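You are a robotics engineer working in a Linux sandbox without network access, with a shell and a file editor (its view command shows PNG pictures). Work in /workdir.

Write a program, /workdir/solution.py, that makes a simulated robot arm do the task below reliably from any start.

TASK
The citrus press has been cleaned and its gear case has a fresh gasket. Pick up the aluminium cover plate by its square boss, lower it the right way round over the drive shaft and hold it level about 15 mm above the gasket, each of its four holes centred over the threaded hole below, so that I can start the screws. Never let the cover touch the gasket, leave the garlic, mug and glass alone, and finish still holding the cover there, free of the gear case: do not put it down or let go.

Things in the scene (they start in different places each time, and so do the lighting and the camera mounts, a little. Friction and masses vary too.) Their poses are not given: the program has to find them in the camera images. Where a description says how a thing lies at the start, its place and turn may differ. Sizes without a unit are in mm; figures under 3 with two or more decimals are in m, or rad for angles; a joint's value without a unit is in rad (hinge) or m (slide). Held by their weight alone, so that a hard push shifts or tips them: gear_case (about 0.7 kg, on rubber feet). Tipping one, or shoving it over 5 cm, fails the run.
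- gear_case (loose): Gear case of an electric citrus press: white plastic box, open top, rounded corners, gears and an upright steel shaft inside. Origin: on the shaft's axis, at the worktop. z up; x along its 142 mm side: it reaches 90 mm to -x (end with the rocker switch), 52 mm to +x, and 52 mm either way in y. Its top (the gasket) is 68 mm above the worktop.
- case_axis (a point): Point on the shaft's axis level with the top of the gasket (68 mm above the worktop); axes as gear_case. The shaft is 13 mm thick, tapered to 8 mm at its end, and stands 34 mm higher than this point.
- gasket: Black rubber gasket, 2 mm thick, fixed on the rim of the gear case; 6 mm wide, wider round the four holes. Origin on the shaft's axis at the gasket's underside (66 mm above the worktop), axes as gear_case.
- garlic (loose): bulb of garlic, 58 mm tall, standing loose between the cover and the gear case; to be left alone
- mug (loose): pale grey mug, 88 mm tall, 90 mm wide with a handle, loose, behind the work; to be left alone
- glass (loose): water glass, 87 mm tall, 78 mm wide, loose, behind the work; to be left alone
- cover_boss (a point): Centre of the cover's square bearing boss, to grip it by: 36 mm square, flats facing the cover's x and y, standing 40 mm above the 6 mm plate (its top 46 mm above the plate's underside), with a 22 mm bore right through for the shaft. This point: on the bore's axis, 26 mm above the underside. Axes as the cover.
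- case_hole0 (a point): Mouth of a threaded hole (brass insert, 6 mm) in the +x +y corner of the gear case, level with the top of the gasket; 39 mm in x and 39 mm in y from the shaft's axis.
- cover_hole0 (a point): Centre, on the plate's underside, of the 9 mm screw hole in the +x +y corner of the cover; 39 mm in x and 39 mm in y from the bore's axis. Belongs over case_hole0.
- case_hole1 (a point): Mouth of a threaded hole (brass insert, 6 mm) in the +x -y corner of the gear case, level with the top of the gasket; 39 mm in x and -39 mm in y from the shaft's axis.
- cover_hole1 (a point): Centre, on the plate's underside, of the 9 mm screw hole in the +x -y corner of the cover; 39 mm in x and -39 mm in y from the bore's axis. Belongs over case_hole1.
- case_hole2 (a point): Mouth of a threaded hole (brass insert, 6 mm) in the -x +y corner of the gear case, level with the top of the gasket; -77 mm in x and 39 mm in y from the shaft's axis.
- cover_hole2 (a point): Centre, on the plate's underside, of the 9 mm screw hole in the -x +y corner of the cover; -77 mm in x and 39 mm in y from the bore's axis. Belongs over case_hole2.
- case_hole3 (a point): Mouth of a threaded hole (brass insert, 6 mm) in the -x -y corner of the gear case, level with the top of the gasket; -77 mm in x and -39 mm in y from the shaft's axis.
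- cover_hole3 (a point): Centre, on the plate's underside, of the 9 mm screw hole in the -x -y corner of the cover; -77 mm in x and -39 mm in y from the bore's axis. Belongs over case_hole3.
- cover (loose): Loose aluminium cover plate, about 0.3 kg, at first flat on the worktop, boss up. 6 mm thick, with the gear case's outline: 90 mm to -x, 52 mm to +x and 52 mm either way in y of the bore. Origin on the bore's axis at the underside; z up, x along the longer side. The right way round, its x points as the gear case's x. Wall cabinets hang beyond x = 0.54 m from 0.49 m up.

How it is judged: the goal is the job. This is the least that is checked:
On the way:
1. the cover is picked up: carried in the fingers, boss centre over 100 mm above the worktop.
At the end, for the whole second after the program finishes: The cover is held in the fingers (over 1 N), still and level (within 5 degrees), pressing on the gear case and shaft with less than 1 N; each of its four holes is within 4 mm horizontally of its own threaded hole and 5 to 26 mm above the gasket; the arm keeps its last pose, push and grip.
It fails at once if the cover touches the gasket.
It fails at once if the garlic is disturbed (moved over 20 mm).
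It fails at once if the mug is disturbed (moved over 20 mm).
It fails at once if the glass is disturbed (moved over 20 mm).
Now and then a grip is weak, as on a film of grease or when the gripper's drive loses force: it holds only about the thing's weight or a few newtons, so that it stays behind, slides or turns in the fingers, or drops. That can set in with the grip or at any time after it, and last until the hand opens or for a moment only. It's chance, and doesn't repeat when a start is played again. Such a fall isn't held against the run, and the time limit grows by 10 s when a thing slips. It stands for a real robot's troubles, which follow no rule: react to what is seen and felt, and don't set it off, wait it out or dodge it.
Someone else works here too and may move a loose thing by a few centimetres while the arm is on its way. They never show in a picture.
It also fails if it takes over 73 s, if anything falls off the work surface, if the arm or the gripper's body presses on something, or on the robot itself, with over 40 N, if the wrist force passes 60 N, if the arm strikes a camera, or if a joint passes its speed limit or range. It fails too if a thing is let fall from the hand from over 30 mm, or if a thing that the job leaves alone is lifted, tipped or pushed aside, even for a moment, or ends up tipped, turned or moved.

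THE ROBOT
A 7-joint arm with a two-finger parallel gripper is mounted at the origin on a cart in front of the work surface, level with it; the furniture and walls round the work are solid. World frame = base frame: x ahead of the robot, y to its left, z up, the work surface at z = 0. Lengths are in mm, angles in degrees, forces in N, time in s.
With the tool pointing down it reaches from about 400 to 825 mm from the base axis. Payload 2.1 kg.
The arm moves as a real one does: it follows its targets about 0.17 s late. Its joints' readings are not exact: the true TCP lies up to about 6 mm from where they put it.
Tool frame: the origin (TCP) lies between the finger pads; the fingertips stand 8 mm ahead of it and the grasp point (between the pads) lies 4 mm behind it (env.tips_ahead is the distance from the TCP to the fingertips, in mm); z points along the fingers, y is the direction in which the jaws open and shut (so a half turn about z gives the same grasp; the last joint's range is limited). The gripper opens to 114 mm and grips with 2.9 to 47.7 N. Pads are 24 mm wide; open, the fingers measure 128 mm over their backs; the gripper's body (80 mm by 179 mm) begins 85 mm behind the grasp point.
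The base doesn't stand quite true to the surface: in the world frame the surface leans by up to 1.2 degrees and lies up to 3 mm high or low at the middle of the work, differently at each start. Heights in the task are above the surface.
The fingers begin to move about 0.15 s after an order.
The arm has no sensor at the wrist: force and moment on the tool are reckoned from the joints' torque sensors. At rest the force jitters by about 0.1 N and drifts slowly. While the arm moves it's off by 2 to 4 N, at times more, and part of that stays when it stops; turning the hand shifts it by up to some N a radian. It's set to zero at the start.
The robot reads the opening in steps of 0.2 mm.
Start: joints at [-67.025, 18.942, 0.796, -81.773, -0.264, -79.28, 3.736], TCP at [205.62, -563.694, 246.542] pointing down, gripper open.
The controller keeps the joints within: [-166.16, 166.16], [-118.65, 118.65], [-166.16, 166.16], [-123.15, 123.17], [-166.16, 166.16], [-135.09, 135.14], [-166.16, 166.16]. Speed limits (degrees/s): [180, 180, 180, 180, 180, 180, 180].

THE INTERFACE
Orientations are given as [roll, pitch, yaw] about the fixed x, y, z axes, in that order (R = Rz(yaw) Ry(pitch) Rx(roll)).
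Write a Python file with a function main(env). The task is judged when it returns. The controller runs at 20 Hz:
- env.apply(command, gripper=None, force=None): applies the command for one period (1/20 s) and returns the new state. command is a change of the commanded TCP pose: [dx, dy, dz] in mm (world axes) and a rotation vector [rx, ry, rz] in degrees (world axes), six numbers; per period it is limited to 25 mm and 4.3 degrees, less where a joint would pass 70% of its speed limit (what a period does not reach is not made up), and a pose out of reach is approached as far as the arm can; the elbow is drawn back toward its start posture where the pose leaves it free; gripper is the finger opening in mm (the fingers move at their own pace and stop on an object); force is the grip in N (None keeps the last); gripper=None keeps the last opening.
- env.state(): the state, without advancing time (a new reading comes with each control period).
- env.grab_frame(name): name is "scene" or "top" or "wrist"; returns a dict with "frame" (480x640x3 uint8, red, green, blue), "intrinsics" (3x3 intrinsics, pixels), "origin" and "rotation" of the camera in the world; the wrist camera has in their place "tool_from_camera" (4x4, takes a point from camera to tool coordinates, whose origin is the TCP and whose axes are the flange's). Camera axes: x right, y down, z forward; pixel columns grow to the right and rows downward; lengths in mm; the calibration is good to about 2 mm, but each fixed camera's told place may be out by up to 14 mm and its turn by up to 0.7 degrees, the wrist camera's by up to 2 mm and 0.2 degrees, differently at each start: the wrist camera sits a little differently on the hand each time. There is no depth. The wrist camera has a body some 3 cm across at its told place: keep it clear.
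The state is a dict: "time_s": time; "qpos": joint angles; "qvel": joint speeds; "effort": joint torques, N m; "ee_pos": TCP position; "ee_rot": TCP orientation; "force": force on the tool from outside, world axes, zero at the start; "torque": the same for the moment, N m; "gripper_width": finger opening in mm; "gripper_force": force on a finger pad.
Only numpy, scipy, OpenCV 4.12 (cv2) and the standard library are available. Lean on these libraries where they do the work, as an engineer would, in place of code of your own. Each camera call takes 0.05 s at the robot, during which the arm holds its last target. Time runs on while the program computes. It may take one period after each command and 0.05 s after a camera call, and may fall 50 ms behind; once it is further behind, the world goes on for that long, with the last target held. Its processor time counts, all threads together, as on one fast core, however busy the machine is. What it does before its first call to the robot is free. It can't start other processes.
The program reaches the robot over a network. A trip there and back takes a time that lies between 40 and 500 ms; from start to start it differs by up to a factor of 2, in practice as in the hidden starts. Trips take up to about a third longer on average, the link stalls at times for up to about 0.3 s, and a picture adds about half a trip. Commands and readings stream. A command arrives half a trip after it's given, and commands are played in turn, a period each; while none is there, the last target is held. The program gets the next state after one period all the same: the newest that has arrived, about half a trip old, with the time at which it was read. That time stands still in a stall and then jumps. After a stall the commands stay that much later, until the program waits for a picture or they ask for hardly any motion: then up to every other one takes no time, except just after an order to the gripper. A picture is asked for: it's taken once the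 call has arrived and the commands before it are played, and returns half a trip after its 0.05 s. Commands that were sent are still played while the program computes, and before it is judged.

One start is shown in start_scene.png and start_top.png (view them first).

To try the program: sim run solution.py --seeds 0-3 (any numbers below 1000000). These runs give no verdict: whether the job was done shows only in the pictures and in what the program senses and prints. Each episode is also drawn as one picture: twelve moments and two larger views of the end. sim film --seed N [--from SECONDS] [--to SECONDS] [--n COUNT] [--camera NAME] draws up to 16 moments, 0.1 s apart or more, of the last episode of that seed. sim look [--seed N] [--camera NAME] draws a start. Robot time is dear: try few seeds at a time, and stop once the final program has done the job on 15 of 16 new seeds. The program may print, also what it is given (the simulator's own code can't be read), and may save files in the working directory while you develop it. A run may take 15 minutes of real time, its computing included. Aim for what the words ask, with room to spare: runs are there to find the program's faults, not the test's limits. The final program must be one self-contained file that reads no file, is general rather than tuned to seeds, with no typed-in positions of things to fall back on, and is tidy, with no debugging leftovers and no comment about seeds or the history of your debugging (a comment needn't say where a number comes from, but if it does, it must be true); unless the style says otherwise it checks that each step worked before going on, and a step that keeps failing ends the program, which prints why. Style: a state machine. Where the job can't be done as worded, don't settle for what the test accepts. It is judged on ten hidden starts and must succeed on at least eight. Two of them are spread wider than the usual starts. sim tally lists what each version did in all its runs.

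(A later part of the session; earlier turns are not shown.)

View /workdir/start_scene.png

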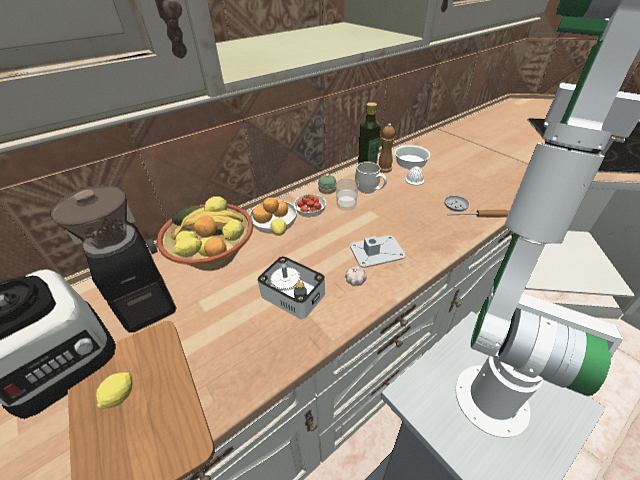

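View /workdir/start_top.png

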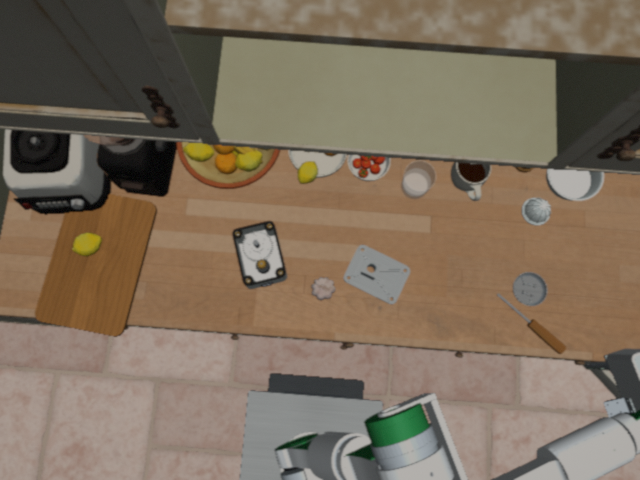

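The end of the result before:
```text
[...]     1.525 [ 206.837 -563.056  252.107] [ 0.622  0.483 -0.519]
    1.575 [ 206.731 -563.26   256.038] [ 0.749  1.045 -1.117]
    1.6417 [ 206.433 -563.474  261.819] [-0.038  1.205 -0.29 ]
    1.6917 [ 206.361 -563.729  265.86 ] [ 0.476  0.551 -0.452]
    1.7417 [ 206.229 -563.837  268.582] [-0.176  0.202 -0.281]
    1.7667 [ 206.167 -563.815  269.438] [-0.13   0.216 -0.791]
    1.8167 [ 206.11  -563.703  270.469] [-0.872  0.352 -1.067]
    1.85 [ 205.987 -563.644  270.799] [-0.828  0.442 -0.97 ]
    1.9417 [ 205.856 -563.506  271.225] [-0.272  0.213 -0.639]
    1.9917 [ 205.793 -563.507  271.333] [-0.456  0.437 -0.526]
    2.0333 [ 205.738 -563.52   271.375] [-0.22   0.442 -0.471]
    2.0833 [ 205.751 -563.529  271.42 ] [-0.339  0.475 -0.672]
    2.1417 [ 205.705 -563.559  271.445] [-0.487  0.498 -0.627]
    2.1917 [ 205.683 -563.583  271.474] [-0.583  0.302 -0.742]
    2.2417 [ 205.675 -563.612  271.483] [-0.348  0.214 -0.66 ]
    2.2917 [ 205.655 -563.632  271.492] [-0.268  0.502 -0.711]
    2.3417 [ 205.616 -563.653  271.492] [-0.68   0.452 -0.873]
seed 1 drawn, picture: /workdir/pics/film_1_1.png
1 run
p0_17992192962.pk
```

```bash
cd /workdir; cat > t0.py <<'E'
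import pickle,glob,cv2,numpy as np
from scipy.spatial.transform import Rotation as Ro
o=pickle.load(open(glob.glob('d/p0*')[0],'rb'))['top']
K=o['intrinsics'];R=Ro.from_euler('xyz',o['rotation'],degrees=True).as_matrix();t=o['origin']
def bp(u,v,z):
    d=R@np.linalg.solve(K,[u,v,1]);return t+d*(z-t[2])/d[2]
print(bp(234,257,68),bp(421,249,46),bp(318,286,30),bp(402,176,60),bp(462,160,80),bp(130,260,10),bp(525,260,10),bp(320,330,0), bp(292,163,40))
im=o['frame'][200:320,190:460,::-1]
cv2.imwrite('m.png',cv2.resize(im,None,fx=5,fy=5,interpolation=cv2.INTER_CUBIC))
E
python3 t0.py
```

View /workdir/m.png

View /workdir/pics/film_1_1.png

```text
[444.50309798 212.90461464  68.        ] [ 457.84184537 -223.08056042   46.        ] [376.69331412  20.50867673  30.        ] [ 631.46631947 -183.65624159   60.        ] [ 662.14237942 -322.90219317   80.        ] [449.01166296 471.81799578  10.        ] [ 431.13201831 -478.78475807   10.        ] [274.16842116  17.68570029   0.        ] [674.15060301  77.82345223  40.        ]
```

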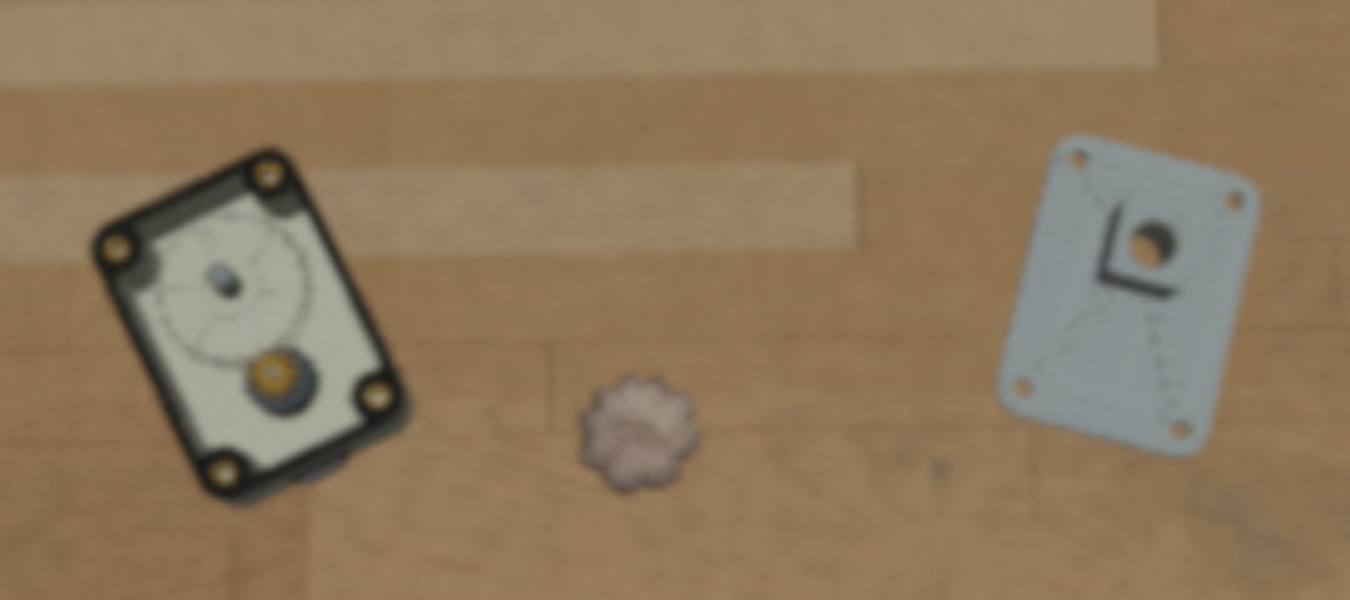

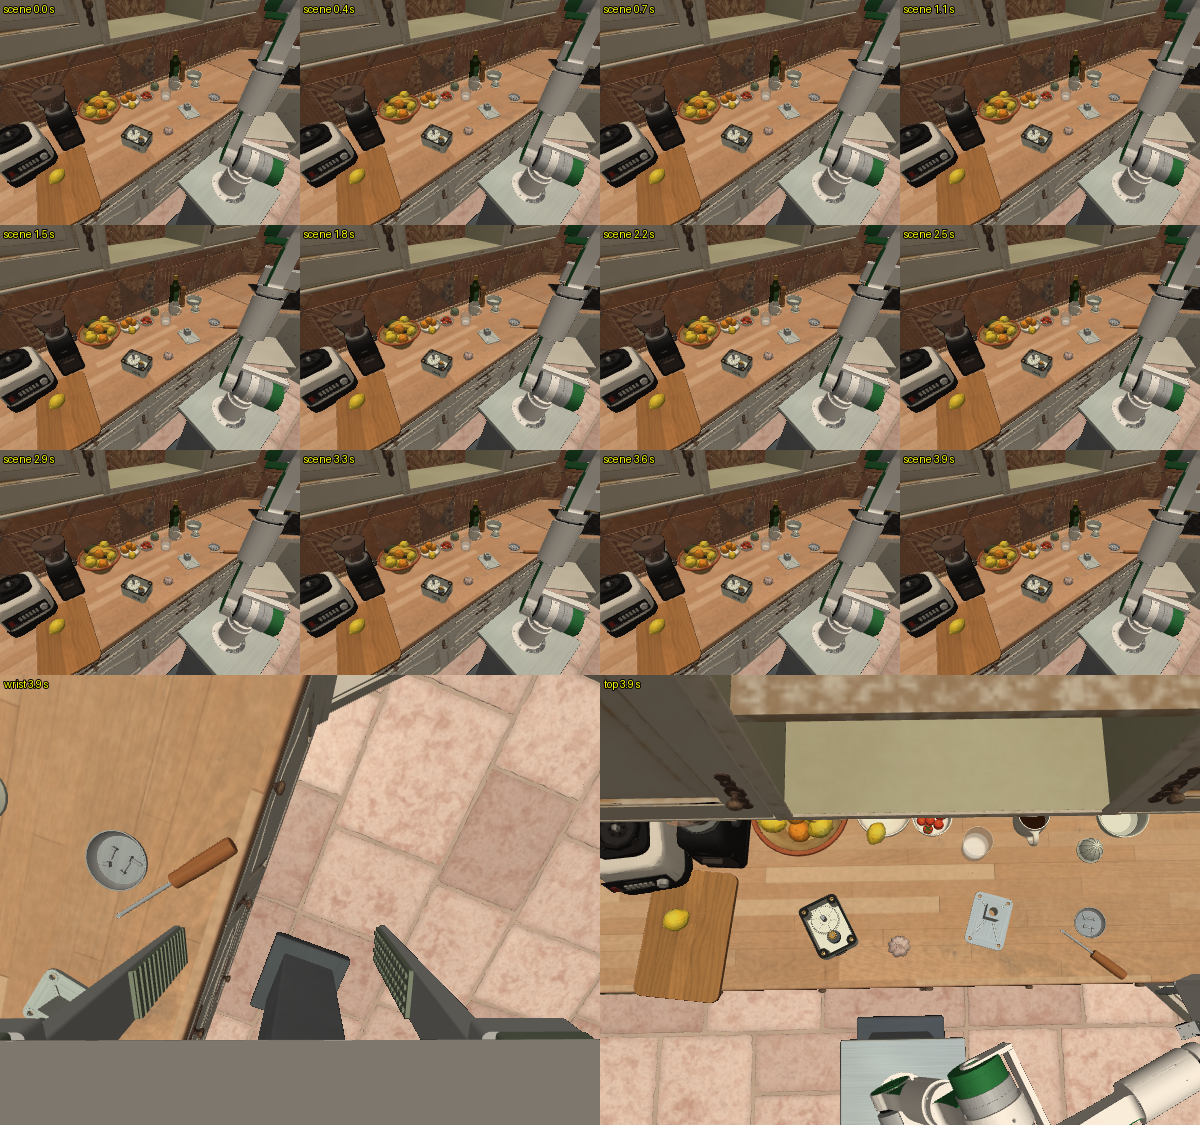

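```bash
cd /workdir; cat > p1.py <<'E'
import numpy as np, cv2, pickle, time
from scipy.spatial.transform import Rotation as Ro
def Rt(yaw): return Ro.from_euler('xyz',[180,0,yaw],degrees=True)
def main(env):
    np.set_printoptions(precision=2,suppress=True)
    s=env.state(); P=s['ee_pos'].copy(); R=Ro.from_euler('xyz',s['ee_rot'],degrees=True)
    log=[];pics=[]
    def ap(c,**k):
        s=env.apply(c,**k); log.append((s,P.copy())); return s
    def move(p,yaw,v=250,w=60):
        nonlocal P,R
        p=np.array(p,float); rv=(Rt(yaw)*R.inv()).as_rotvec(degrees=True); d=p-P
        n=int(max(8,20*1.57*max(np.linalg.norm(d)/v,np.linalg.norm(rv)/w)))
        u=np.diff((1-np.cos(np.linspace(0,np.pi,n+1)))/2)
        for k in u:
            P=P+k*d; ap(np.r_[k*d,k*rv])
        R=Rt(yaw)
    def pic(tag,others=()):
        for i in range(10): s0=ap(np.zeros(6))
        f=env.grab_frame('wrist'); s=env.state()
        pics.append((tag,f,s,{n:env.grab_frame(n) for n in others}))
        print(tag,s['time_s'],s0['ee_pos']-P,s['ee_pos']-P,s['ee_rot'],s['qpos'],s['force'],s['gripper_width'],s['gripper_force'])
    cv=np.array([457,-222,0.]);yv=76; ca=np.array([444,213,0.]);yc=116
    ex=lambda y:np.array([np.cos(np.radians(y)),np.sin(np.radians(y)),0]); Z=np.array([0,0,1.])
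    move([420,-330,170],0); 
    move(cv-40*ex(yv)+130*Z,yv); pic('cv130',['scene'])
    move(cv+75*Z,yv); pic('cv75')
    move(cv+170*Z,yv)
    move(ca-110*ex(yc)+170*Z,yc); pic('ca110',['scene','top'])
    move(ca-40*ex(yc)+150*Z,yc); pic('ca40')
    ap(np.zeros(6),gripper=36)
    move(ca+150*Z,yc); pic('ca0',['scene'])
    pickle.dump((log,pics),open('d/p1.pk','wb'))
E
sim run p1.py --seeds 1; python3 -c "
import pickle,cv2,numpy as np
log,pics=pickle.load(open('d/p1.pk','rb'))
I=[p[1]['frame'] for p in pics]+[pics[2][3]['scene']['frame']]
cv2.imwrite('m.png',np.vstack([np.hstack(I[0:3]),np.hstack(I[3:6])])[...,::-1])"
```

View /workdir/m.png

```text
seed 1: ran (15.62 s)
  peaks (forces smoothed over 0.04 s; joint_speed as a share of its limit): {'wrist_N': 1.71, 'joint_speed': 0.3}
  printed:
    cv130 4.7333 [-3.83 -2.07 -0.08] [-2.91 -0.66 -0.25] [179.77  -0.07  75.92] [ -34.68   12.65    9.59 -105.64   -2.24  -61.68 -100.19] [-4.79 10.92 -0.57] 113.62799999999999 0.0
    cv75 6.55 [-0.76 -0.22  2.42] [-3.52 -1.52 -0.19] [179.78  -0.07  75.8 ] [ -27.79   15.58    6.65 -110.02   -2.08  -54.31  -95.97] [-3.27 12.25  0.07] 113.62799999999999 0.0
    ca110 10.1 [-2.26 -1.64  0.29] [-2.16 -1.17  0.32] [179.69  -0.05 115.9 ] [   7.48    8.82   10.87 -104.64   -1.71  -66.41  -97.  ] [-8.15  9.33  0.44] 113.62799999999999 0.0
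    ca40 12.3583 [-1.87 -0.33  0.47] [-3.22 -1.75  0.35] [179.73  -0.03 115.91] [  17.43    8.76    8.72 -107.5    -1.44  -63.57  -89.23] [-6.84  9.29  0.53] 113.62799999999999 0.0
    ca0 13.7583 [-1.87  1.98  0.34] [-3.04 -1.48  0.38] [179.71  -0.04 115.91] [  24.22    8.87    6.4  -107.38   -1.08  -63.51  -84.9 ] [-6.94 10.78 -0.05] 35.903999999999996 0.0
seed 1 drawn, picture: /workdir/pics/film_2_1.png
1 run
```

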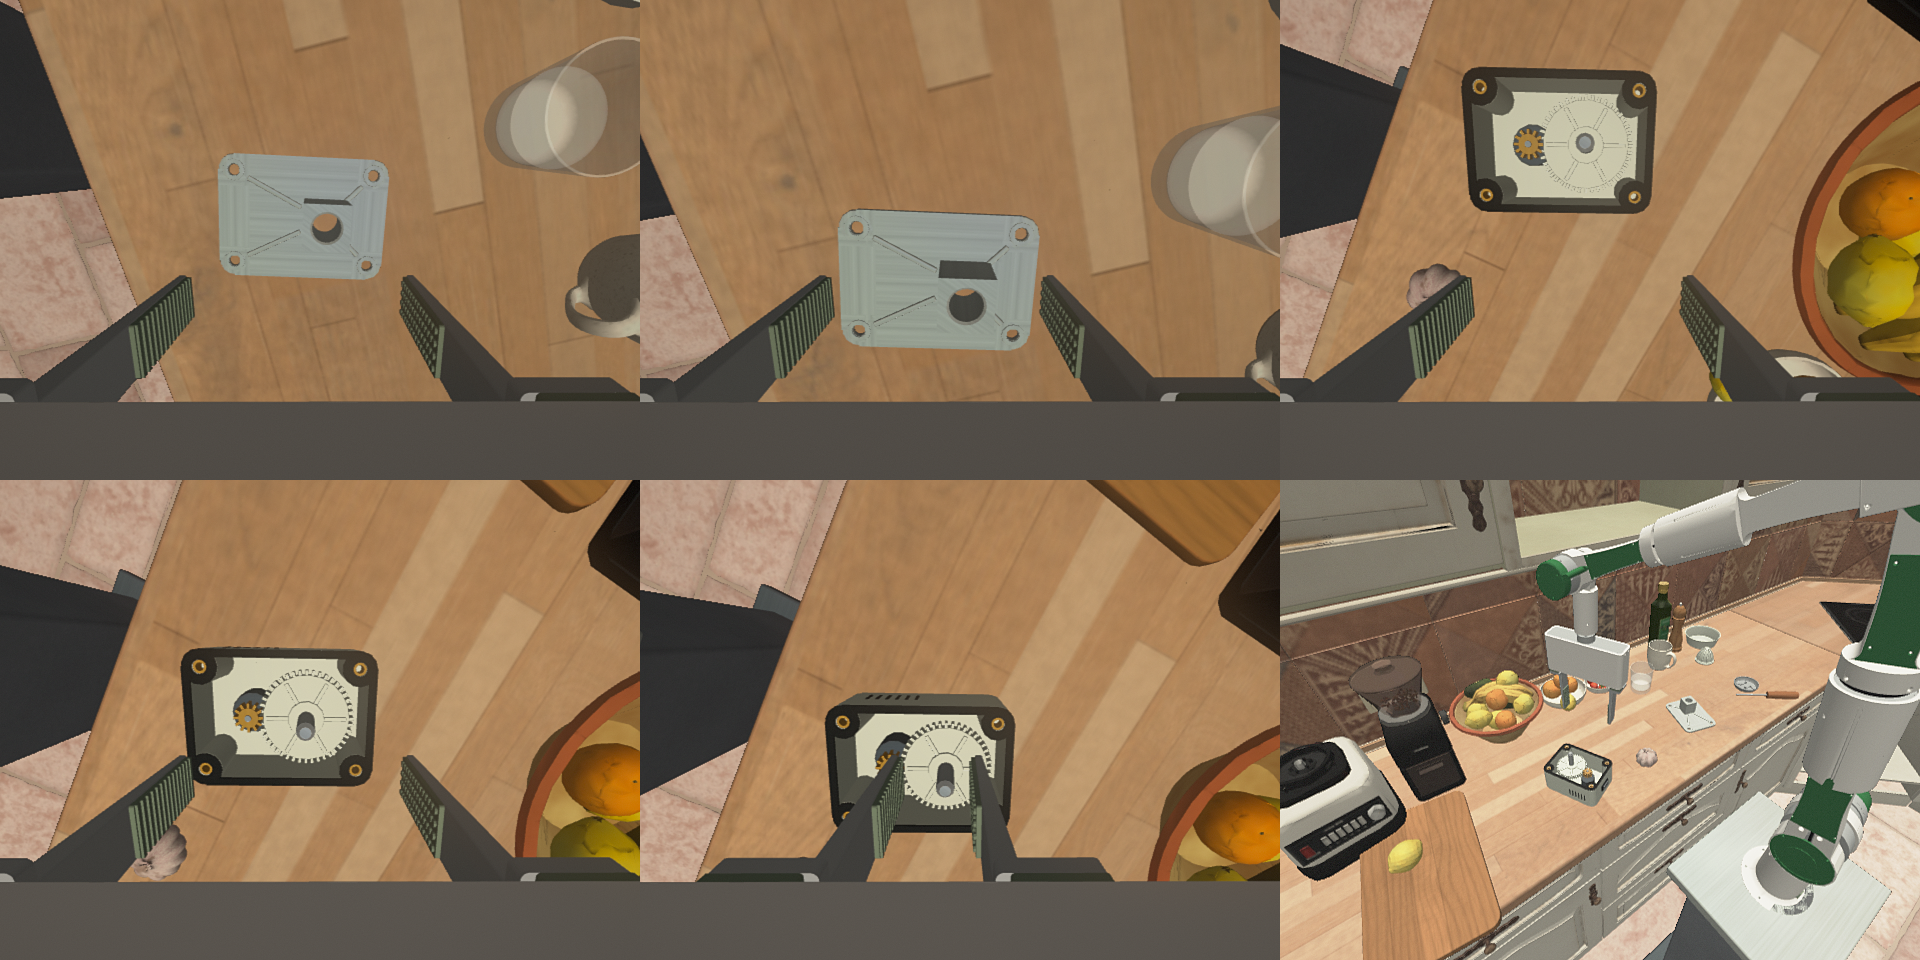

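```bash
cd /workdir; python3 -c "
import pickle,cv2,numpy as np
np.set_printoptions(precision=2,suppress=True,linewidth=200)
log,pics=pickle.load(open('d/p1.pk','rb'))
a=pics[1][1]['frame'][195:365,185:415];b=pics[2][1]['frame'][55:225,165:395];c=pics[3][1]['frame'][150:320,165:395];d=pics[0][1]['frame'][130:300,190:420]
z=lambda a:cv2.resize(a,None,fx=4,fy=4,interpolation=cv2.INTER_CUBIC)
cv2.imwrite('m.png',np.vstack([np.hstack([z(a),z(b)]),np.hstack([z(d),z(c)])])[...,::-1])
for s,P in log[60:]: print('%.2f'%s['time_s'],P,s['ee_pos']-P-[-2.2,-1,.3],s['ee_rot'],s['force'],np.abs(s['qvel']).max().round(1),round(s['gripper_width'],1))
"
```

View /workdir/m.png

```text
2.92 [ 435.31 -291.24  147.59] [-13.3  -27.6   12.72] [179.71   0.09  16.  ] [ 0.7   7.82 -0.17] 44.6 113.6
2.98 [ 436.39 -288.49  146.  ] [-13.28 -27.56  12.48] [179.75   0.09  19.  ] [0.63 8.2  0.21] 47.2 113.6
3.03 [ 437.46 -285.78  144.44] [-13.32 -27.72  12.43] [179.78   0.09  21.7 ] [2.11 9.12 0.46] 48.8 113.6
3.08 [ 438.51 -283.14  142.91] [-13.3  -27.73  12.28] [179.82   0.08  24.5 ] [-0.05  8.65  0.29] 50.6 113.6
3.12 [ 439.52 -280.58  141.43] [-13.41 -28.03  12.33] [179.85   0.08  26.9 ] [1.06 9.35 0.04] 51.7 113.6
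3.17 [ 440.49 -278.11  140.  ] [-13.32 -27.8   12.05] [179.87   0.08  29.84] [0.66 8.82 0.92] 52.3 113.6
3.23 [ 441.42 -275.75  138.64] [-12.96 -26.99  11.44] [179.89   0.07  33.33] [ 0.6   9.31 -0.34] 53.0 113.6
3.27 [ 442.3  -273.53  137.35] [-12.93 -26.93  11.32] [179.91   0.06  35.84] [0.08 9.59 0.34] 53.6 113.6
3.33 [ 443.13 -271.44  136.15] [-12.64 -26.24  10.85] [179.92   0.05  38.87] [-0.85 10.2   0.52] 53.6 113.6
3.38 [ 443.89 -269.51  135.03] [-12.3  -25.43  10.34] [179.93   0.04  41.89] [-0.67 10.38  0.37] 53.5 113.6
3.42 [ 444.58 -267.75  134.01] [-11.91 -24.49   9.78] [179.94   0.03  44.92] [-0.93 11.21 -0.01] 53.3 113.6
3.48 [ 445.21 -266.17  133.1 ] [-11.29 -22.97   8.93] [179.94   0.02  48.42] [-0.32 10.82 -0.13] 53.3 113.6
3.52 [ 445.76 -264.77  132.29] [-10.97 -22.21   8.53] [179.94   0.01  50.9 ] [-0.11 11.17 -0.16] 53.0 113.6
3.58 [ 446.23 -263.58  131.6 ] [-10.41 -20.9    7.85] [179.93  -0.    53.84] [-1.03 11.02  0.8 ] 51.8 113.6
3.63 [ 446.62 -262.59  131.03] [ -9.66 -19.1    6.95] [179.92  -0.01  56.87] [-1.95 10.05 -0.51] 45.4 113.6
3.68 [ 446.93 -261.82  130.58] [ -9.   -17.6    6.23] [179.91  -0.02  59.44] [-2.37 11.17 -0.92] 43.7 113.6
3.73 [ 447.15 -261.26  130.26] [ -8.49 -16.36   5.64] [179.89  -0.03  61.4 ] [-2.17 11.56 -0.62] 41.7 113.6
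3.78 [ 447.28 -260.92  130.06] [ -7.64 -14.37   4.7 ] [179.87  -0.03  64.  ] [-3.05 11.6  -0.35] 37.8 113.6
3.81 [ 447.32 -260.81  130.  ] [ -7.29 -13.52   4.32] [179.86  -0.03  65.04] [-3.77 11.65 -0.53] 36.2 113.6
3.88 [ 447.32 -260.81  130.  ] [ -6.24 -11.16   3.3 ] [179.83  -0.02  67.6 ] [-3.66 11.02  0.39] 31.8 113.6
3.92 [ 447.32 -260.81  130.  ] [-5.34 -9.37  2.67] [179.8   -0.02  69.34] [-2.66 10.81  1.04] 28.3 113.6
3.98 [ 447.32 -260.81  130.  ] [-4.4  -7.64  2.15] [179.77  -0.01  70.89] [-4.26 10.72 -0.1 ] 24.7 113.6
4.03 [ 447.32 -260.81  130.  ] [-3.62 -6.23  1.71] [179.75   0.    72.21] [-5.22 10.69 -0.32] 20.9 113.6
4.08 [ 447.32 -260.81  130.  ] [-3.   -5.03  1.24] [179.74   0.01  73.29] [-4.04 12.06 -0.95] 16.9 113.6
4.13 [ 447.32 -260.81  130.  ] [-2.46 -3.93  0.79] [179.73   0.    74.23] [-3.63 10.57 -0.61] 12.2 113.6
4.17 [ 447.32 -260.81  130.  ] [-2.11 -3.29  0.55] [179.72  -0.01  74.72] [-3.9  11.04 -0.02] 9.0 113.6
4.23 [ 447.32 -260.81  130.  ] [-1.8  -2.4   0.21] [179.73  -0.02  75.18] [-3.96 10.3  -0.55] 5.6 113.6
4.28 [ 447.32 -260.81  130.  ] [-1.65 -1.69 -0.09] [179.75  -0.03  75.44] [-4.56 11.15 -0.18] 5.1 113.6
4.33 [ 447.32 -260.81  130.  ] [-1.63 -1.07 -0.38] [179.78  -0.05  75.61] [-4.75 11.13 -0.07] 5.0 113.6
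5.25 [ 447.69 -259.33  127.91] [ 0.28 -0.57  2.08] [179.69  -0.09  76.03] [-4.57 11.35  0.5 ] 0.3 113.6
5.30 [ 448.74 -255.13  121.95] [-0.69 -4.7   8.05] [179.68  -0.09  76.04] [-4.43 11.26  0.59] 0.4 113.6
5.35 [ 450.31 -248.83  113.02] [ -2.18 -10.91  16.97] [179.68  -0.09  76.05] [-4.31 11.41  0.55] 0.5 113.6
5.41 [ 452.16 -241.41  102.5 ] [ -4.21 -18.58  27.5 ] [179.68  -0.08  76.02] [-4.39 11.06  0.94] 0.4 113.6
5.46 [ 454.01 -233.98   91.98] [ -6.26 -26.27  38.04] [179.69  -0.08  75.99] [-4.48 11.01  0.86] 0.7 113.6
5.51 [ 455.58 -227.68   83.05] [ -7.91 -32.73  46.95] [179.68  -0.07  75.97] [-4.48 11.15  0.9 ] 1.2 113.6
5.56 [ 456.63 -223.48   77.09] [ -8.71 -37.14  52.71] [179.63  -0.04  75.96] [-4.25 11.34  0.9 ] 2.6 113.6
5.60 [ 457. -222.   75.] [ -8.43 -38.94  54.36] [179.52   0.    75.85] [-5.76 11.93  0.87] 6.5 113.6
5.66 [ 457. -222.   75.] [ -7.24 -39.3   51.77] [179.24   0.13  75.56] [-5.07 10.74  1.53] 14.1 113.6
5.71 [ 457. -222.   75.] [ -6.26 -36.11  46.42] [179.21   0.16  75.38] [-4.2   9.06  0.46] 16.2 113.6
5.74 [ 457. -222.   75.] [ -5.44 -31.71  41.7 ] [179.29   0.03  75.32] [-3.96 10.55  1.48] 17.2 113.6
5.80 [ 457. -222.   75.] [ -4.87 -23.95  32.76] [179.58  -0.06  75.36] [-4.4  10.46  0.32] 21.2 113.6
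5.86 [ 457. -222.   75.] [ -2.87 -16.81  23.15] [179.59  -0.09  75.38] [-4.14 10.14  0.28] 20.2 113.6
5.91 [ 457. -222.   75.] [ -1.24 -10.37  15.53] [179.65  -0.14  75.49] [-4.1  12.1   0.06] 17.2 113.6
5.96 [ 457. -222.   75.] [ 0.87 -4.13  9.55] [179.66  -0.19  75.85] [-4.6  11.   -0.56] 16.3 113.6
6.01 [ 457. -222.   75.] [2.09 0.42 5.68] [179.68  -0.23  76.22] [-4.07 12.09 -0.22] 9.1 113.6
6.06 [ 457. -222.   75.] [1.89 0.89 3.43] [179.68  -0.14  76.42] [-3.08 10.72  0.42] 5.7 113.6
6.11 [ 457. -222.   75.] [1.44 0.78 2.12] [179.67  -0.1   76.35] [-3.71 11.54  0.06] 5.3 113.6
6.59 [ 457.   -222.     76.92] [-1.24 -0.29 -2.46] [179.78  -0.07  75.83] [-3.17 11.97 -0.04] 1.1 113.6
6.65 [ 457.   -222.     82.54] [-1.19 -0.12 -8.12] [179.78  -0.07  75.85] [-3.21 12.17  0.21] 0.8 113.6
6.70 [ 457.   -222.     91.39] [ -1.17   0.03 -17.02] [179.79  -0.07  75.87] [-3.48 11.87  0.33] 0.7 113.6
6.74 [ 457.   -222.    102.77] [ -1.13   0.14 -28.39] [179.79  -0.07  75.88] [-3.39 11.83  0.33] 0.4 113.6
6.80 [ 457.   -222.    115.74] [ -1.09   0.26 -41.38] [179.79  -0.07  75.9 ] [-3.25 11.88  0.09] 0.3 113.6
6.84 [ 457.   -222.    129.26] [ -1.07   0.31 -54.92] [179.79  -0.07  75.9 ] [-3.47 11.97  0.17] 0.6 113.6
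6.88 [ 457.   -222.    142.23] [ -1.02   0.37 -67.82] [179.79  -0.08  75.91] [-3.44 12.28  0.03] 1.2 113.6
6.93 [ 457.   -222.    153.61] [ -1.02   0.45 -78.58] [179.85  -0.1   75.91] [-2.9  12.12 -0.17] 5.2 113.6
6.97 [ 457.   -222.    162.46] [ -1.08   0.51 -86.6 ] [179.91  -0.11  75.91] [-2.35 11.87 -0.13] 6.7 113.6
7.03 [ 457.   -222.    168.08] [ -1.42   0.72 -87.91] [-179.97   -0.14   75.91] [-3.24 11.05 -2.26] 14.0 113.6
7.09 [ 457. -222.  170.] [ -1.27   0.59 -82.  ] [-179.97   -0.13   75.91] [-4.26 11.53 -1.49] 20.6 113.6
7.12 [ 457.05 -221.53  170.  ] [ -1.06  -0.01 -76.04] [-180.     -0.12   75.91] [-4.38 10.74 -0.54] 23.9 113.6
7.17 [ 457.2  -220.12  170.  ] [ -0.86  -1.59 -65.62] [179.97  -0.11  75.91] [-4.38 11.37 -1.42] 27.9 113.6
7.25 [ 457.44 -217.79  170.  ] [ -0.52  -4.18 -48.  ] [179.89  -0.09  75.91] [-5.01 11.52 -1.38] 29.8 113.6
7.30 [ 457.78 -214.53  170.  ] [ -0.51  -7.59 -36.19] [179.83  -0.08  75.91] [-4.17 11.2  -1.43] 28.1 113.6
7.35 [ 458.22 -210.38  170.  ] [ -0.65 -11.88 -25.41] [179.77  -0.06  75.92] [-3.99 10.33 -0.42] 24.2 113.6
7.40 [ 458.74 -205.36  170.  ] [ -0.99 -16.98 -16.55] [179.71  -0.05  75.92] [-3.49 11.54 -0.4 ] 18.6 113.6
7.44 [ 459.36 -199.48  170.  ] [ -1.57 -22.84 -11.06] [179.68  -0.05  75.92] [-5.17 11.87 -1.04] 13.6 113.6
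7.49 [ 460.06 -192.8   170.  ] [ -2.45 -29.26  -6.75] [179.69  -0.05  75.94] [-4.38 12.01  0.08] 8.6 113.6
7.54 [ 460.84 -185.33  170.  ] [ -3.54 -36.06  -4.25] [179.72  -0.06  76.01] [-4.36 11.49 -0.53] 5.1 113.6
7.60 [ 461.7  -177.14  170.  ] [ -4.63 -42.83  -2.69] [179.76  -0.06  76.16] [-3.68 11.28 -0.72] 4.5 113.6
7.64 [ 462.63 -168.25  170.  ] [ -5.6  -50.31  -1.94] [179.78  -0.07  76.31] [-3.09 10.4  -0.44] 5.3 113.6
7.69 [ 463.63 -158.72  170.  ] [ -5.93 -57.99  -0.81] [179.69  -0.04  76.56] [-3.51 10.84 -0.72] 6.5 113.6
7.75 [ 464.69 -148.61  170.  ] [ -5.9  -65.35   0.62] [179.53   0.    76.94] [-3.18  9.71  0.93] 8.2 113.6
7.78 [ 465.81 -137.97  170.  ] [ -6.54 -73.95   1.07] [179.44   0.03  77.19] [-3.68  9.91  0.62] 8.8 113.6
7.85 [ 466.97 -126.85  170.  ] [ -7.79 -79.03   1.18] [179.48   0.05  77.83] [-4.21 10.35  0.1 ] 10.3 113.6
7.88 [ 468.18 -115.34  170.  ] [ -9.14 -85.88   1.07] [179.61   0.02  78.26] [-3.84  9.39 -0.29] 11.7 113.6
7.93 [ 469.42 -103.47  170.  ] [ -9.64 -90.14   0.83] [179.67  -0.02  79.02] [-3.85  9.54  0.34] 12.7 113.6
8.00 [470.69 -91.33 170.  ] [ -9.59 -91.29   0.64] [179.68  -0.05  80.28] [-4.05 10.45  0.03] 14.1 113.6
8.04 [471.99 -78.98 170.  ] [ -9.99 -96.25   0.54] [179.68  -0.07  81.19] [-5.18  9.89  0.63] 14.8 113.6
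8.09 [473.29 -66.49 170.  ] [-10.18 -99.35   0.44] [179.68  -0.08  82.35] [-4.52 10.17  0.47] 16.0 113.6
8.15 [474.61 -53.93 170.  ] [ -10.16 -100.29    0.37] [179.68  -0.1   83.76] [-4.6  11.08  0.38] 17.1 113.6
8.19 [475.93 -41.37 170.  ] [ -10.51 -104.16    0.31] [179.68  -0.11  84.81] [-4.61 11.17 -0.44] 17.9 113.6
8.25 [477.24 -28.88 170.  ] [ -10.45 -104.06    0.3 ] [179.68  -0.11  86.32] [-6.3  10.81  0.1 ] 18.6 113.6
8.30 [478.53 -16.54 170.  ] [ -10.54 -105.24    0.32] [179.68  -0.11  87.68] [-4.95  9.83  0.11] 19.4 113.6
8.35 [479.8  -4.4 170. ] [ -10.56 -105.81    0.32] [179.68  -0.11  89.06] [-6.8   9.71 -0.14] 19.9 113.6
8.38 [481.04   7.47 170.  ] [ -10.96 -109.8     0.34] [179.68  -0.11  90.  ] [-5.24 11.47  0.08] 20.3 113.6
8.43 [482.25  18.99 170.  ] [ -10.89 -109.28    0.36] [179.67  -0.11  91.43] [-5.17 10.29 -1.38] 20.7 113.6
8.46 [483.42  30.1  170.  ] [ -11.39 -114.3     0.37] [179.67  -0.11  92.16] [-6.24 10.23  0.61] 21.0 113.6
8.53 [484.53  40.74 170.  ] [ -10.77 -108.48    0.38] [179.67  -0.11  94.12] [-5.65 10.79 -0.76] 21.3 113.6
8.56 [485.59  50.85 170.  ] [ -10.95 -110.31    0.39] [179.67  -0.11  95.1 ] [-6.15 10.25  0.11] 21.3 113.6
8.64 [486.59  60.38 170.  ] [ -9.81 -99.09   0.39] [179.67  -0.11  97.57] [-6.73  9.29 -0.69] 21.6 113.6
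8.69 [487.52  69.27 170.  ] [ -9.44 -95.55   0.4 ] [179.66  -0.11  99.06] [-6.86 10.24 -0.36] 21.6 113.6
8.74 [488.38  77.47 170.  ] [ -9.13 -91.33   0.42] [179.65  -0.1  100.54] [-5.46 10.02 -0.04] 21.3 113.6
8.80 [489.16  84.93 170.  ] [ -9.01 -84.4    0.44] [179.64  -0.09 102.26] [-6.73  9.47  0.26] 21.2 113.6
8.85 [489.86  91.62 170.  ] [ -9.31 -78.86   0.3 ] [179.66  -0.07 103.74] [-6.32 10.16  0.71] 23.4 113.6
8.90 [490.48  97.49 170.  ] [ -9.54 -72.41  -0.  ] [179.7   -0.09 105.2 ] [-7.43  8.98 -0.12] 19.6 113.6
8.95 [491.   102.51 170.  ] [ -9.07 -65.25  -0.04] [179.69  -0.09 106.67] [-7.44 10.1  -0.75] 20.9 113.6
8.98 [491.44 106.67 170.  ] [ -8.85 -61.63  -0.02] [179.66  -0.14 107.6 ] [-6.74 10.8  -0.53] 19.0 113.6
9.03 [491.78 109.92 170.  ] [ -8.36 -55.38   0.05] [179.68  -0.1  108.85] [-6.94  9.72 -0.27] 17.6 113.6
9.07 [492.02 112.26 170.  ] [ -7.93 -49.97   0.05] [179.68  -0.09 109.77] [-7.16  8.32 -0.66] 17.3 113.6
9.14 [492.17 113.66 170.  ] [ -6.87 -39.78   0.12] [179.68  -0.1  111.14] [-7.25  9.62  0.71] 15.8 113.6
9.19 [492.22 114.13 170.  ] [ -5.74 -32.87   0.2 ] [179.67  -0.08 112.03] [-7.32  9.89  1.06] 14.7 113.6
9.22 [492.22 114.13 170.  ] [ -4.99 -28.41   0.22] [179.67  -0.08 112.56] [-6.91 10.2  -0.05] 13.8 113.6
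9.29 [492.22 114.13 170.  ] [ -3.63 -20.48   0.2 ] [179.67  -0.07 113.49] [-7.78 11.28  0.23] 12.5 113.6
9.35 [492.22 114.13 170.  ] [ -2.64 -14.35   0.14] [179.68  -0.07 114.21] [-7.73  9.37  0.38] 11.4 113.6
9.39 [492.22 114.13 170.  ] [ -2.1  -10.19   0.08] [179.67  -0.09 114.66] [-7.97  9.22 -0.67] 10.6 113.6
9.43 [492.22 114.13 170.  ] [-1.63 -6.72  0.06] [179.67  -0.1  115.07] [-7.35  8.79 -0.23] 9.8 113.6
9.50 [492.22 114.13 170.  ] [-1.01 -3.14  0.  ] [179.68  -0.09 115.51] [-6.97  8.73  0.26] 8.4 113.6
9.55 [492.22 114.13 170.  ] [-0.69 -1.58 -0.02] [179.69  -0.08 115.71] [-7.36  9.8   0.32] 7.3 113.6
9.59 [492.22 114.13 170.  ] [-0.47 -0.92 -0.04] [179.69  -0.07 115.8 ] [-7.54  9.83  0.49] 6.7 113.6
9.63 [492.22 114.13 170.  ] [-0.29 -0.67 -0.04] [179.7   -0.04 115.86] [-7.62  9.63  0.52] 6.0 113.6
9.70 [492.22 114.13 170.  ] [-0.06 -0.64 -0.01] [179.71  -0.01 115.89] [-7.44  9.63  0.8 ] 6.1 113.6
10.97 [491.3  116.03 169.4 ] [ 0.95 -1.88  0.64] [179.69  -0.06 115.91] [-7.57  9.1   0.84] 0.1 113.6
11.05 [488.63 121.49 167.66] [ 3.61 -7.35  2.38] [179.69  -0.06 115.92] [-7.62  9.26  0.57] 0.1 113.6
11.12 [484.55 129.86 165.  ] [  7.7  -15.72   5.04] [179.69  -0.06 115.91] [-7.62  9.09  0.63] 0.2 113.6
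11.17 [479.54 140.13 161.74] [ 12.7  -25.99   8.3 ] [179.69  -0.06 115.91] [-7.38  8.94  0.64] 0.3 113.6
11.22 [474.21 151.05 158.26] [ 18.03 -36.9   11.78] [179.69  -0.06 115.92] [-7.53  9.18  0.85] 0.2 113.6
11.27 [469.21 161.32 155.  ] [ 23.04 -47.17  15.04] [179.69  -0.06 115.92] [-7.58  9.05  0.43] 0.9 113.6
11.30 [465.12 169.69 152.34] [ 27.05 -55.45  17.7 ] [179.69  -0.05 115.93] [-7.51  8.9   0.34] 1.4 113.6
11.35 [462.46 175.15 150.6 ] [ 29.6  -60.48  19.43] [179.68  -0.06 115.86] [-7.24  9.04  0.17] 4.8 113.6
11.42 [461.53 177.05 150.  ] [ 30.93 -61.34  19.9 ] [179.51   0.01 115.53] [-6.88  8.97  0.99] 9.4 113.6
11.47 [461.53 177.05 150.  ] [ 29.74 -59.72  18.36] [179.59   0.31 115.24] [-5.63  7.25  0.78] 17.7 113.6
11.50 [461.53 177.05 150.  ] [ 27.51 -55.32  16.61] [179.63   0.25 115.49] [-6.42  7.64  0.94] 15.6 113.6
11.57 [461.53 177.05 150.  ] [ 21.17 -42.18  12.14] [179.71  -0.13 115.32] [-6.46  9.25 -0.74] 27.8 113.6
11.62 [461.53 177.05 150.  ] [ 16.72 -32.48   9.1 ] [179.73  -0.16 115.38] [-8.39  8.92 -0.54] 20.5 113.6
11.66 [461.53 177.05 150.  ] [ 12.93 -24.36   6.68] [179.75  -0.18 115.56] [-7.51  8.43 -0.05] 21.9 113.6
11.72 [461.53 177.05 150.  ] [  7.7  -12.77   3.79] [179.78  -0.21 115.79] [-7.16  8.75 -0.24] 21.7 113.6
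11.74 [461.53 177.05 150.  ] [ 5.65 -7.56  2.8 ] [179.75  -0.33 115.98] [-7.56 11.73 -0.45] 16.5 113.6
11.79 [461.53 177.05 150.  ] [ 4.18 -2.45  1.47] [179.58  -0.26 116.32] [-8.24  9.49 -0.09] 9.8 113.6
11.87 [461.53 177.05 150.  ] [1.96 0.5  0.45] [179.63  -0.18 116.48] [-7.53  8.26 -0.03] 7.4 113.6
11.92 [461.53 177.05 150.  ] [0.33 0.67 0.17] [179.82  -0.14 116.4 ] [-7.1   9.12 -0.24] 5.8 113.6
12.40 [461.53 177.05 150.  ] [-1.1  -0.75  0.05] [179.73  -0.04 115.91] [-6.94  8.97  0.54] 0.9 113.6
12.45 [460.87 178.42 150.  ] [-0.48 -2.1   0.05] [179.72  -0.04 115.91] [-6.96  9.05  0.79] 0.8 113.6
12.51 [458.97 182.31 150.  ] [ 1.52 -5.92  0.04] [179.72  -0.04 115.91] [-7.03  9.32  1.01] 0.5 113.6
12.57 [456.12 188.15 150.  ] [  4.57 -11.62   0.06] [179.72  -0.04 115.91] [-7.17  9.37  1.13] 0.8 113.6
12.62 [452.77 195.02 150.  ] [  8.1  -18.39   0.08] [179.71  -0.05 115.91] [-7.26  9.61  1.3 ] 0.5 113.6
12.66 [449.41 201.9  150.  ] [ 11.6  -25.17   0.07] [179.7   -0.05 115.91] [-7.83  9.75  1.27] 0.7 113.6
12.72 [446.57 207.73 150.  ] [ 14.6  -30.91   0.05] [179.7   -0.05 115.91] [-7.81  9.69  1.28] 1.9 113.6
12.77 [444.67 211.63 150.  ] [ 16.5  -34.58   0.04] [179.7   -0.05 115.92] [-8.14  9.55  1.29] 2.8 113.0
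12.80 [444. 213. 150.] [ 17.04 -35.63   0.02] [179.7   -0.05 115.87] [-7.83  9.58  0.81] 3.9 110.6
12.86 [444. 213. 150.] [ 16.58 -34.81  -0.01] [179.68  -0.02 115.62] [-7.1   9.49  0.47] 8.1 104.2
12.92 [444. 213. 150.] [ 15.64 -33.39   0.05] [179.7    0.03 115.37] [-6.43  8.15 -0.1 ] 11.4 96.7
12.97 [444. 213. 150.] [ 13.96 -28.95   0.08] [179.69  -0.01 115.25] [-7.11  8.93  0.26] 13.6 90.2
13.01 [444. 213. 150.] [ 12.17 -24.25   0.05] [179.68  -0.02 115.28] [-7.22  7.11  0.99] 13.4 84.5
13.06 [444. 213. 150.] [  9.76 -18.14   0.04] [179.67  -0.04 115.34] [-7.12  9.44 -0.29] 14.0 77.7
13.08 [444. 213. 150.] [  8.48 -14.92   0.03] [179.67  -0.06 115.4 ] [-7.04  9.57 -0.2 ] 13.6 74.5
13.17 [444. 213. 150.] [ 3.96 -3.35  0.  ] [179.63  -0.15 115.9 ] [-7.77  9.44  0.37] 17.0 63.2
13.22 [444. 213. 150.] [1.82 2.08 0.04] [179.54  -0.25 116.34] [-8.48 11.1   0.88] 7.7 56.5
13.26 [444. 213. 150.] [1.49 2.79 0.08] [179.51  -0.17 116.51] [-6.91 10.21  0.35] 6.1 50.8
13.32 [444. 213. 150.] [0.33 2.98 0.04] [179.63  -0.13 116.46] [-6.74 10.27  0.64] 4.6 42.8
```

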